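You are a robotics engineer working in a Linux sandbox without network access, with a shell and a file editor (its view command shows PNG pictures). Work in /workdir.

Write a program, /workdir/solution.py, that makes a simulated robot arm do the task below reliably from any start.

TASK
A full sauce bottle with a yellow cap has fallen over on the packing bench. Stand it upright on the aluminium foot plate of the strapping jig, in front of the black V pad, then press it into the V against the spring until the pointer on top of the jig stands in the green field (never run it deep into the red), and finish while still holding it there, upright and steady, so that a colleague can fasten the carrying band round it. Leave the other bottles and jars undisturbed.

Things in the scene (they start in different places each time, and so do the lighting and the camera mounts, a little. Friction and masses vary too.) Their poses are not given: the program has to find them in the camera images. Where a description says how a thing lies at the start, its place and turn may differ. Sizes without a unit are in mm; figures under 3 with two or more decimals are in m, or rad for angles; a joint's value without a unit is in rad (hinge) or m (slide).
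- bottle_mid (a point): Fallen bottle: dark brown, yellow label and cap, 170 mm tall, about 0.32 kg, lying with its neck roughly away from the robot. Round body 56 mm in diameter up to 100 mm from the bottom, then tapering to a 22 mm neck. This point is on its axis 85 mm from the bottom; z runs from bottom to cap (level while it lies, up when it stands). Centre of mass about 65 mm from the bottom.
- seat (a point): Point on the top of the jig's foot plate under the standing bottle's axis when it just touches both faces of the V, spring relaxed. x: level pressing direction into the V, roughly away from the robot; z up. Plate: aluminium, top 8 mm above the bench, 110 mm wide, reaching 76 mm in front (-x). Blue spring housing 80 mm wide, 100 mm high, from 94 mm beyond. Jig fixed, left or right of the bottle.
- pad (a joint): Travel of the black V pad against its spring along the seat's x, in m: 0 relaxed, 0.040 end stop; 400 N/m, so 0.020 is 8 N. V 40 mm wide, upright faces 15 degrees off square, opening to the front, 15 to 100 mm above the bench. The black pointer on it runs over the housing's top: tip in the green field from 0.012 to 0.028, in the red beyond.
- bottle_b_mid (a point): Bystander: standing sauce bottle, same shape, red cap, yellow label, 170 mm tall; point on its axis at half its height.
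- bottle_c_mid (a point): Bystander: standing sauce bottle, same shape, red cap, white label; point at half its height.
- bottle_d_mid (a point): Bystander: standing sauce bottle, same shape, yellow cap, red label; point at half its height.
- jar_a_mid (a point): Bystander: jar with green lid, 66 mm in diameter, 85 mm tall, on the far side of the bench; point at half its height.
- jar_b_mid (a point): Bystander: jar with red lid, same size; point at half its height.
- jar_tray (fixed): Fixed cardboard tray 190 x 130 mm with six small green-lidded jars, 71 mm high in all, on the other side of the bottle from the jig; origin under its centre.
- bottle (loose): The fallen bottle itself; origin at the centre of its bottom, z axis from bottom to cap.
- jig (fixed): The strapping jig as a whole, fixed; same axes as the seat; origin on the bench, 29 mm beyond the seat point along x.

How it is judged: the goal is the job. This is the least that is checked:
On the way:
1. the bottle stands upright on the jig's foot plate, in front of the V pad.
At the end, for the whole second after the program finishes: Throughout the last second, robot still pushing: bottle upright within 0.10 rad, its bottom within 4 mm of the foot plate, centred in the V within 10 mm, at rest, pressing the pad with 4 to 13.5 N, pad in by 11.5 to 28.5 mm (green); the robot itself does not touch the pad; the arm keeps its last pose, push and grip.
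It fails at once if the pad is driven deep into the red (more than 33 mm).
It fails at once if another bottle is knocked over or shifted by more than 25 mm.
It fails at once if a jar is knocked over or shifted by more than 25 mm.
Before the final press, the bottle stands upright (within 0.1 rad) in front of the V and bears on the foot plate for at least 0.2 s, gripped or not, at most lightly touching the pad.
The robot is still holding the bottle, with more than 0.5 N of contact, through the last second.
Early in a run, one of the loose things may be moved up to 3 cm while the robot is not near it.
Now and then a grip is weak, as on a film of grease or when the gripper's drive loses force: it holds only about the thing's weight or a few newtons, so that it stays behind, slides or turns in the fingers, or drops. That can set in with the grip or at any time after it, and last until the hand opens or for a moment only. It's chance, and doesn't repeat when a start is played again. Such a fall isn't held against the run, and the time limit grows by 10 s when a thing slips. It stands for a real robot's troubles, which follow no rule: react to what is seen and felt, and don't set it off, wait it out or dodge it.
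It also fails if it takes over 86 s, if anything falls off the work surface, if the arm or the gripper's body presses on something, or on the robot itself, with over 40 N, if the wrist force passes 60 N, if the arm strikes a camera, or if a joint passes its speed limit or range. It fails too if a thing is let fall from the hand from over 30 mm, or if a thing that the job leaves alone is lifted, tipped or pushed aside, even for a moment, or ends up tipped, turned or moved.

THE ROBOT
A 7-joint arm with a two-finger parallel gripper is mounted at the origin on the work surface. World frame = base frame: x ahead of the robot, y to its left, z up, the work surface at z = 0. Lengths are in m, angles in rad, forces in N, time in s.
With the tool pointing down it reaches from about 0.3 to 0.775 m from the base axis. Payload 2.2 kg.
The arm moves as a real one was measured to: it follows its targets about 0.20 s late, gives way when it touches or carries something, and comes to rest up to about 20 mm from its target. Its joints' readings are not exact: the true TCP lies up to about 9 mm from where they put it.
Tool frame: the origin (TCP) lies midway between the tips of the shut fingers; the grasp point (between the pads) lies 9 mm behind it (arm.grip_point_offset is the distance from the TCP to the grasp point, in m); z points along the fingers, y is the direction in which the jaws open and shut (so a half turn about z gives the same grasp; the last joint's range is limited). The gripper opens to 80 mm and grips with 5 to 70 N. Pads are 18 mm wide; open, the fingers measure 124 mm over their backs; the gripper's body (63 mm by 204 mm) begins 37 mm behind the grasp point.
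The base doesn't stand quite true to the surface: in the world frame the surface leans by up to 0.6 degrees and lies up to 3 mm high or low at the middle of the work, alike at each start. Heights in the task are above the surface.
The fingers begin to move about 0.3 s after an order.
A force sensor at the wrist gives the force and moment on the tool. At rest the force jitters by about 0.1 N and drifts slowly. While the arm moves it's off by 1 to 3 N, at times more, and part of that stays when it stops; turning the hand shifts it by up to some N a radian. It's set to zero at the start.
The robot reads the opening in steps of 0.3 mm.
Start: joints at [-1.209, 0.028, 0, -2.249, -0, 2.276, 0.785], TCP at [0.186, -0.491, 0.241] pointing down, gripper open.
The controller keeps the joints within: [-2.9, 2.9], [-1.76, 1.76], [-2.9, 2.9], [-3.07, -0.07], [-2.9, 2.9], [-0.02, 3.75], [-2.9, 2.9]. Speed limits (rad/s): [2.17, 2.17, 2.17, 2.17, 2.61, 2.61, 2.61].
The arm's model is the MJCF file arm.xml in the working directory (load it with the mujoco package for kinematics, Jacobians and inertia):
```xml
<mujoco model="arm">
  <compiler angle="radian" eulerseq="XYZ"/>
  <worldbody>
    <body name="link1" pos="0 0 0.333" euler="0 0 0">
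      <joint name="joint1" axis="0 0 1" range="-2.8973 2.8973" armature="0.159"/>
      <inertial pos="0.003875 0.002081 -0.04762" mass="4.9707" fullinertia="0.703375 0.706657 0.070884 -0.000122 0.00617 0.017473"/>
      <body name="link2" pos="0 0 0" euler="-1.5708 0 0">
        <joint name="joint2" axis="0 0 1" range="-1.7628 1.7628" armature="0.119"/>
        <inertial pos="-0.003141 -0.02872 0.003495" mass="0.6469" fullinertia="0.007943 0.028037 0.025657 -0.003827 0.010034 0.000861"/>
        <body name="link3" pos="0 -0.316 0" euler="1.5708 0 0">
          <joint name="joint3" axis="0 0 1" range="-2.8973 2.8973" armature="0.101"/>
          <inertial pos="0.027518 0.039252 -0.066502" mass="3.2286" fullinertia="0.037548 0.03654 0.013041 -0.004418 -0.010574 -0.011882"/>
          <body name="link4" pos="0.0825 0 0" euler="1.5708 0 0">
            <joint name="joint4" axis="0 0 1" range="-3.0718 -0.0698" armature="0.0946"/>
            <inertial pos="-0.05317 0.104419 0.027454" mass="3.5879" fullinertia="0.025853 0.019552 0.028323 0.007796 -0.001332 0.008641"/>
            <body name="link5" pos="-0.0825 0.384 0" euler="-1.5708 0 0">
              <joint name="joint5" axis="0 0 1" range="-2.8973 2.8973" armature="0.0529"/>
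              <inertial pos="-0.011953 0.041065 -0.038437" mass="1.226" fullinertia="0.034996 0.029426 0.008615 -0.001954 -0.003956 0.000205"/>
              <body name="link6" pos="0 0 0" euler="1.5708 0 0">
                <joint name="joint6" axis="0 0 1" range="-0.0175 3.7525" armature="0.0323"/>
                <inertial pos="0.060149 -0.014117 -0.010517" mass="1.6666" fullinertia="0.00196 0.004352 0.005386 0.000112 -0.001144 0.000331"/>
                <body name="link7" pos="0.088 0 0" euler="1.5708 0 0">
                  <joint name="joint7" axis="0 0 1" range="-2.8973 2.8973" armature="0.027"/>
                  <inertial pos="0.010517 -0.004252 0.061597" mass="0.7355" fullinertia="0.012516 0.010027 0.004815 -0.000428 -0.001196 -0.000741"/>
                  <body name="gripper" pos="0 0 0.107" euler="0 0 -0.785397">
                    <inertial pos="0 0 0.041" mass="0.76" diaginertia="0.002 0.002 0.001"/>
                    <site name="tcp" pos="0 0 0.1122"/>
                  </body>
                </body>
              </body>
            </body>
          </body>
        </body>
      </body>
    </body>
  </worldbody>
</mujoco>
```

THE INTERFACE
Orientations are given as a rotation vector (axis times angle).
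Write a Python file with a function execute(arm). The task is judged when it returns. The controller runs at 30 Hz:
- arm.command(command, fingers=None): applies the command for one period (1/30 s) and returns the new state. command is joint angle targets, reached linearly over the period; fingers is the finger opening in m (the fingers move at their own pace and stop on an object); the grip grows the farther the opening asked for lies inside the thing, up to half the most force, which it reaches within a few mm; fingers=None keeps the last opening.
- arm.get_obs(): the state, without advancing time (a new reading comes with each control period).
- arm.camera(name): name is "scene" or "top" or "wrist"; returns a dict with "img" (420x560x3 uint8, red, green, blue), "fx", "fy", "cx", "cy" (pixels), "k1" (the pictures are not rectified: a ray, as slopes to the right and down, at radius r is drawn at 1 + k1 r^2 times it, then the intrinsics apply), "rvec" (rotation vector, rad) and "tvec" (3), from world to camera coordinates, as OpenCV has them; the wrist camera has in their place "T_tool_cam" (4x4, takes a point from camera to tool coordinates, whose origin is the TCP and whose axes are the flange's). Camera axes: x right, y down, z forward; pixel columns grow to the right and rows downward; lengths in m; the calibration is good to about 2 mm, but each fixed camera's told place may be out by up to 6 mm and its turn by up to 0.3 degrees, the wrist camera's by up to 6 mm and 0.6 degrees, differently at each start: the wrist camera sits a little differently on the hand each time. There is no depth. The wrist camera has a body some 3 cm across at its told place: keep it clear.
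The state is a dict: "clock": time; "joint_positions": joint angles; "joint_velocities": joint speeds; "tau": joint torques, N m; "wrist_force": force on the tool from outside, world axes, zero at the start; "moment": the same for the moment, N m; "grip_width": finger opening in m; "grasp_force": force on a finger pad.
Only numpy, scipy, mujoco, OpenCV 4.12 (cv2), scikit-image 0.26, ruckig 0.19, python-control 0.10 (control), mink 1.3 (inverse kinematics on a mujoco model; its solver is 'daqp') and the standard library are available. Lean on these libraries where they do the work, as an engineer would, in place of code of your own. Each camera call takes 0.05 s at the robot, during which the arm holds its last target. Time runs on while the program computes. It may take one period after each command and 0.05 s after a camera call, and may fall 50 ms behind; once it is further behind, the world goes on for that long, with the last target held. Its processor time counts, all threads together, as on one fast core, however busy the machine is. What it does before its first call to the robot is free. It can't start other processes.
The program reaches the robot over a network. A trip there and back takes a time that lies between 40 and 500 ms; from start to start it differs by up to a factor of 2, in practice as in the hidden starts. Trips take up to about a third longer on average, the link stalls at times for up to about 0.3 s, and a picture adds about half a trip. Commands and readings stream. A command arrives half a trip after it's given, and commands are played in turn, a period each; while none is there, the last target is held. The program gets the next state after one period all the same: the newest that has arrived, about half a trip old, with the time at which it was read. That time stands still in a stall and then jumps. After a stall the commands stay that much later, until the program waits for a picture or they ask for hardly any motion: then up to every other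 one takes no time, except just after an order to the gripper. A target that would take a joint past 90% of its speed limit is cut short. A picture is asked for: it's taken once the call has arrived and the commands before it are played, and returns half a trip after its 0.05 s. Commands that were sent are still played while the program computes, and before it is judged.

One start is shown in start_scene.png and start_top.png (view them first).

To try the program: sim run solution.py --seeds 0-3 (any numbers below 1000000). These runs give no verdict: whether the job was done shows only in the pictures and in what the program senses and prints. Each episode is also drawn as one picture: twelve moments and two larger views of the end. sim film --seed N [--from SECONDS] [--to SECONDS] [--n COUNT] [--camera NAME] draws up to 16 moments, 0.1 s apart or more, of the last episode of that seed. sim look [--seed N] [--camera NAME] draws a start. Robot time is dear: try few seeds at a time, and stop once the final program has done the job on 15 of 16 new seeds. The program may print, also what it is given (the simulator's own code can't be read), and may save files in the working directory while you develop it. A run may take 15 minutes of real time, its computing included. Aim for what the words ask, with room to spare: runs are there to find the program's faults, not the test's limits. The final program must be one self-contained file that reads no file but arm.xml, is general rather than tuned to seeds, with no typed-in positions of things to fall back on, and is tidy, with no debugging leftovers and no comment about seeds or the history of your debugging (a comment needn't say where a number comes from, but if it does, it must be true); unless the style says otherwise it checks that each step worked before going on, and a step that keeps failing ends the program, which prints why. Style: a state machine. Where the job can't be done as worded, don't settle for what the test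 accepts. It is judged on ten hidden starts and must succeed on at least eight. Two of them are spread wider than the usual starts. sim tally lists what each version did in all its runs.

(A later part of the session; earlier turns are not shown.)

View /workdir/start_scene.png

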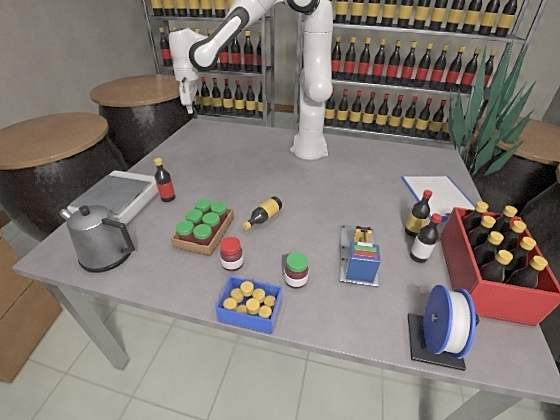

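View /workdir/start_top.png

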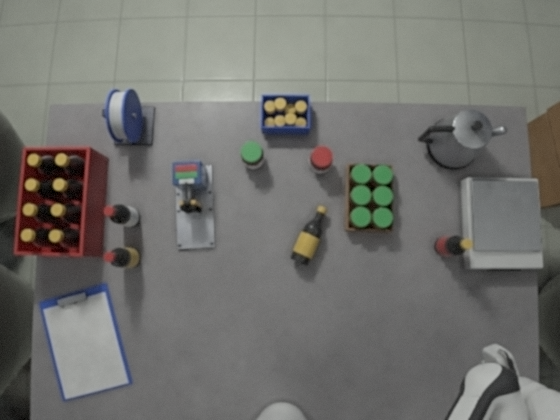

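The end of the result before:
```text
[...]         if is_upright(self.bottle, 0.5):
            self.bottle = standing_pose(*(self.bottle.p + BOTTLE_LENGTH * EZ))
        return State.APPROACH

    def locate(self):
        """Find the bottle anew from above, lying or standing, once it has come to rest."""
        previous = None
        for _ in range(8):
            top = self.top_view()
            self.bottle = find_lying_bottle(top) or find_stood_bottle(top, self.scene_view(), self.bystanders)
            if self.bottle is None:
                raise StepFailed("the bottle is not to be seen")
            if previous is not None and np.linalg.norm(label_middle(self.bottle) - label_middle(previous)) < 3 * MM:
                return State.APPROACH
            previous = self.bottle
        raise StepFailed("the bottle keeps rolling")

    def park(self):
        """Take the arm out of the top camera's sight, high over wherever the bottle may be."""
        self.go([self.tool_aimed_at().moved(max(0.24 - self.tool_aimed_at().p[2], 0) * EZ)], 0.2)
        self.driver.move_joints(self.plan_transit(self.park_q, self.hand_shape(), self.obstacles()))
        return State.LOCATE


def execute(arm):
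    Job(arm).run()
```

```bash
cd /workdir && sed -n 345,398p solution.py; echo ......; sed -n 1050,1145p solution.py
```

```bash
cd /workdir && sim tally; ls
```

```text
    fit = best_fit(fits)
    if fit.quality < 0.45:
        raise StepFailed("the jig is not to be seen")
    return level_pose(*fit.x)


def scene_camera_error(scene, jig):
    """How far the scene camera's view of the jig is shifted against the top camera's."""
    fit = fit_outline([scene], jig_outline, lambda x: [jig.moved([*x, 0])], [0, 0], [0.02, 0.02], 22 * MM)
    if fit.quality < 0.3:
        raise StepFailed("the scene camera does not show the jig")
    return np.array([*fit.x, 0])


def lying_guesses(view):
    """(x, y, yaw) of a lying bottle for each patch that may be its label: the neck is where the dark is."""
    yaws = np.radians(np.arange(0, 360, 5))
    yellow, dark = view.mask(YELLOW).astype(np.float32), view.mask(DARK).astype(np.float32)
    for label in view.blobs(YELLOW, 48 * MM, 15e-4, 55e-4):
        def share(mask, distances, z):
            points = np.append(label[:2], z) + np.multiply.outer(np.array(distances) * MM, heading(yaws))
            return view.sample(mask, view.project(points)).mean(0)

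        score = share(dark, [40, 50, 60, 70, 80, 90], 42 * MM) + share(yellow, [108, 112, 116], 36 * MM)
        yield (*label[:2], yaws[ndimage.gaussian_filter1d(score, 1.5, mode="wrap").argmax()])


def find_lying_bottle(top):
    """The pose of a lying bottle with yellow label and cap, or None."""
    fit = best_fit(fit_outline([top], bottle_outline, lambda x: [lying_pose(*x[:2], BOTTLE_RADIUS, x[2])],
                               guess, [0.02, 0.02, 0.2], 14 * MM) for guess in lying_guesses(top))
    return lying_pose(*fit.x[:2], BOTTLE_RADIUS, fit.x[2]) if fit.quality > 0.75 else None


def find_stood_bottle(top, scene, others):
    """The pose of a standing bottle with yellow label and cap, within reach and not one of the others, or None."""
    caps = [cap for cap in top.blobs(YELLOW, BOTTLE_LENGTH, 2e-4, 12e-4)
            if np.hypot(*cap[:2]) < 0.73 and all(np.linalg.norm(cap[:2] - place) > 40 * MM for place in others)]
    fit = best_fit(fit_outline([top, scene], bottle_outline, lambda x: [standing_pose(*x)] * 2,
                               [*cap, *lean], [0.015] * 3 + [0.15] * 2, 20 * MM)
                   for cap in caps for lean in 0.2 * np.array([(0, 0), (1, 0), (-1, 0), (0, 1), (0, -1)]))
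    return standing_pose(*fit.x) if fit.quality > 0.58 else None


def refine_bottle(wrist, expected):
    """The pose of the bottle, lying or standing as expected, from a close picture."""
    if is_upright(expected, 0.5):
        pose, spread = standing_pose, [0.02] * 3 + [0.03] * 2
        cap, lean = expected.apply(BOTTLE_LENGTH * EZ), (-expected.axis[1], expected.axis[0])
        guesses = [(*(cap + 12 * MM * shift), *lean) for shift in (np.zeros(3), *np.eye(3), *-np.eye(3))]
    else:
        pose, spread = lying_pose, [0.02] * 3 + [0.2, 0.03]
        middle = label_middle(expected)
        guesses = [(x, y, middle[2], yaw, 0) for x, y, yaw in lying_guesses(wrist)]
......
        return self.kinematics.tool(self.driver.q).moved(self.offset)

    def go(self, tools, speed, force=None, stop_if=None):
        return self.driver.move_straight([self.for_arm(tool) for tool in tools], speed, force, stop_if)

    def best_reachable(self, options, what):
        """The best of (merit, tool poses, result) whose poses the arm can take without swinging its elbow far."""
        obstacles, best_merit, best = self.obstacles(), -5 * MM, None
        for merit, tools, result in sorted(options, key=lambda option: -option[0]):
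            if merit <= best_merit:
                break
            q = self.kinematics.solve_afresh(self.for_arm(tools[0]), self.driver.q)
            if q is None or q[1] > 1.35:
                continue
            postures = [q] + [self.kinematics.solve(self.for_arm(tool), q) for tool in tools[1:]]
            if any(posture is None for posture in postures):
                continue
            merit = min(merit, *(obstacles.clearance(self.forearm(posture)) for posture in postures))
            merit -= 8 * MM * max(abs(q[2]) - 0.3, 0)
            if merit > best_merit:
                best_merit, best = merit, (result, q)
        if best is None:
            raise StepFailed(f"there is no room or reach {what}")
        return best

    def bottle_at_jig(self, ahead, aside=0.0, above=0.0, swing=None):
        swing = self.swing if swing is None else swing
        return self.jig.then(level_pose(ahead, aside, swing, PLATE_TOP + above))

    def plan_press(self, grip):
        """Choose how far the hand swings round the bottle, to clear both the pad and the bystanders."""
        others, pad = self.obstacles(pad=False), Obstacles(boxes=pad_boxes(self.jig))
        hand, fingers = self.hand_shape(), finger_shape(2 * BOTTLE_RADIUS)
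        options = []
        for swing in np.radians(np.arange(-30, 31, 3)):
            pressed, seated, before = (grip.tool(self.bottle_at_jig(ahead, swing=swing))
                                       for ahead in (self.TRAVEL, 0, -self.STANDOFF))
            deepest = seated.moved(max(self.deepest_grip - grip.depth, 0) * seated.axis)
            room = min(min(others.clearance(placed(tool, hand)) for tool in (pressed, seated, before)),
                       2 * pad.clearance(placed(deepest, fingers)), 18 * MM)
            options.append((room - 5 * MM * (abs(swing) + abs(swing - self.swing)), [pressed, before], swing))
        self.swing, q = self.best_reachable(options, "to hold the bottle in the V")
        return q

    def plan_grasp(self):
        """Choose the side from which the hand comes and where it grips; returns the joints for it."""
        self.look_distance = 70 * MM if is_upright(self.bottle, 0.5) else 130 * MM
        if self.at_jig():
            self.grip = GRIP
            q = self.plan_press(GRIP)
            self.grasp_pose = GRIP.tool(level_pose(*self.bottle.p[:2], yaw_of(self.jig.R[:, 0]) + self.swing,
                                                   self.bottle.p[2]))
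            return q
        if is_upright(self.bottle, 0.5):
            base = turned(self.bottle, (yaw_of(self.bottle.p) - yaw_of(self.bottle.R[:, 0])) * EZ)
            turns = np.radians(np.arange(-105, 106, 15))
        else:
            base, turns = self.bottle, np.radians(np.arange(-21, 22, 3))
        obstacles, hand, options = self.obstacles(), self.hand_shape(), []
        for turn, shift in itertools.product(turns, np.array([0, -14, 12]) * MM):
            grip = GRIP._replace(height=GRIP.height + shift)
            tool = grip.tool(turned(base, turn * EZ))
            room = min(min(obstacles.clearance(placed(backed_off(tool, d), hand)) for d in (0, 30 * MM, 60 * MM)),
                       1.5 * lowest(placed(tool, hand)), 20 * MM)
            options.append((room - 3 * MM * abs(turn) - 0.25 * abs(shift),
                            [tool, backed_off(tool, self.look_distance)], (grip, tool)))
        (self.grip, self.grasp_pose), q = self.best_reachable(options, "to grip the bottle")
        return q

    def plan_transit(self, goal, shape, obstacles):
        """A joint path that is bowed up, inwards or sideways no more than it needs to be.

        The last joint leads while the wrist turns over, which keeps the bottle's neck up.
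        """
        start = self.driver.q
        share = np.linspace(0, 1, 25)[:, None]
        progress = np.tile(share, 7)
        if abs(goal[4]) - abs(start[4]) > 1:
            progress[:, 6:] = 1 - (1 - share) ** 2
            progress[:, 4:5] = share ** 1.5
        bow = np.sin(np.pi * share) * (1.5 - 0.5 * np.sin(np.pi * share) ** 2)
        bow *= min(np.abs(goal - start).max(), 1) ** 2
        straight = start + (goal - start) * progress
        nudges = np.array([self.kinematics.wrist_nudges(q) for q in straight])
        low, high = self.kinematics.model.jnt_range.T
        best_cost, best_room, best_path = np.inf, -1, None
        for up, out, aside in itertools.product((0, 0.04, 0.08, 0.14, 0.22), (0, -0.07), (0, -0.07, 0.07)):
            cost = 1.5 * up + 0.3 * abs(out) + abs(aside)
            if cost > best_cost:
                continue
            path = straight + bow * (nudges @ [out, aside, up])
            if ((path < low + 0.03) | (path > high - 0.03)).any():
                continue
            room = []
            for q in path:
                body = placed(self.kinematics.tool(q).moved(self.offset), shape)
```

```text
version 1, dev/probe0.py: 8 runs, on seeds 0-7; peak wrist force 0 N, highest fall 0 mm, largest shift of a thing to be left alone 0 mm
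version 2, dev/probe1.py: 1 runs, on seeds 5; peak wrist force 2 N, highest fall 0 mm, largest shift of a thing to be left alone 0 mm
version 3, dev/probe2.py: 1 runs, on seeds 6; peak wrist force 2 N, highest fall 0 mm, largest shift of a thing to be left alone 0 mm
version 4, dev/run.py: 5 runs, on seeds 5-6,14,20,25; peak wrist force 10 N, highest fall 0 mm, largest shift of a thing to be left alone 0 mm
version 5, dev/run.py: 4 runs, on seeds 1-2,5,14; peak wrist force 10 N, highest fall 0 mm, largest shift of a thing to be left alone 0 mm
version 6, dev/run.py: 1 runs, on seeds 5; peak wrist force 9 N, highest fall 0 mm, largest shift of a thing to be left alone 0 mm
version 7, dev/run.py: 1 runs, on seeds 3; peak wrist force 9 N, highest fall 52 mm, largest shift of a thing to be left alone 0 mm
version 8, dev/run.py: 1 runs, on seeds 7; peak wrist force 8 N, highest fall 19 mm, largest shift of a thing to be left alone 0 mm
version 9, dev/run.py: 1 runs, on seeds 30; peak wrist force 16 N, highest fall 36 mm, largest shift of a thing to be left alone 0 mm
version 10, dev/run.py: 1 runs, on seeds 11; peak wrist force 9 N, highest fall 0 mm, largest shift of a thing to be left alone 0 mm
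version 11, dev/run.py: 1 runs, on seeds 30; peak wrist force 7 N, highest fall 38 mm, largest shift of a thing to be left alone 0 mm
The program as it stands hasn't run.
arm.xml
dev
pics
solution.py
start_scene.png
start_top.png
```

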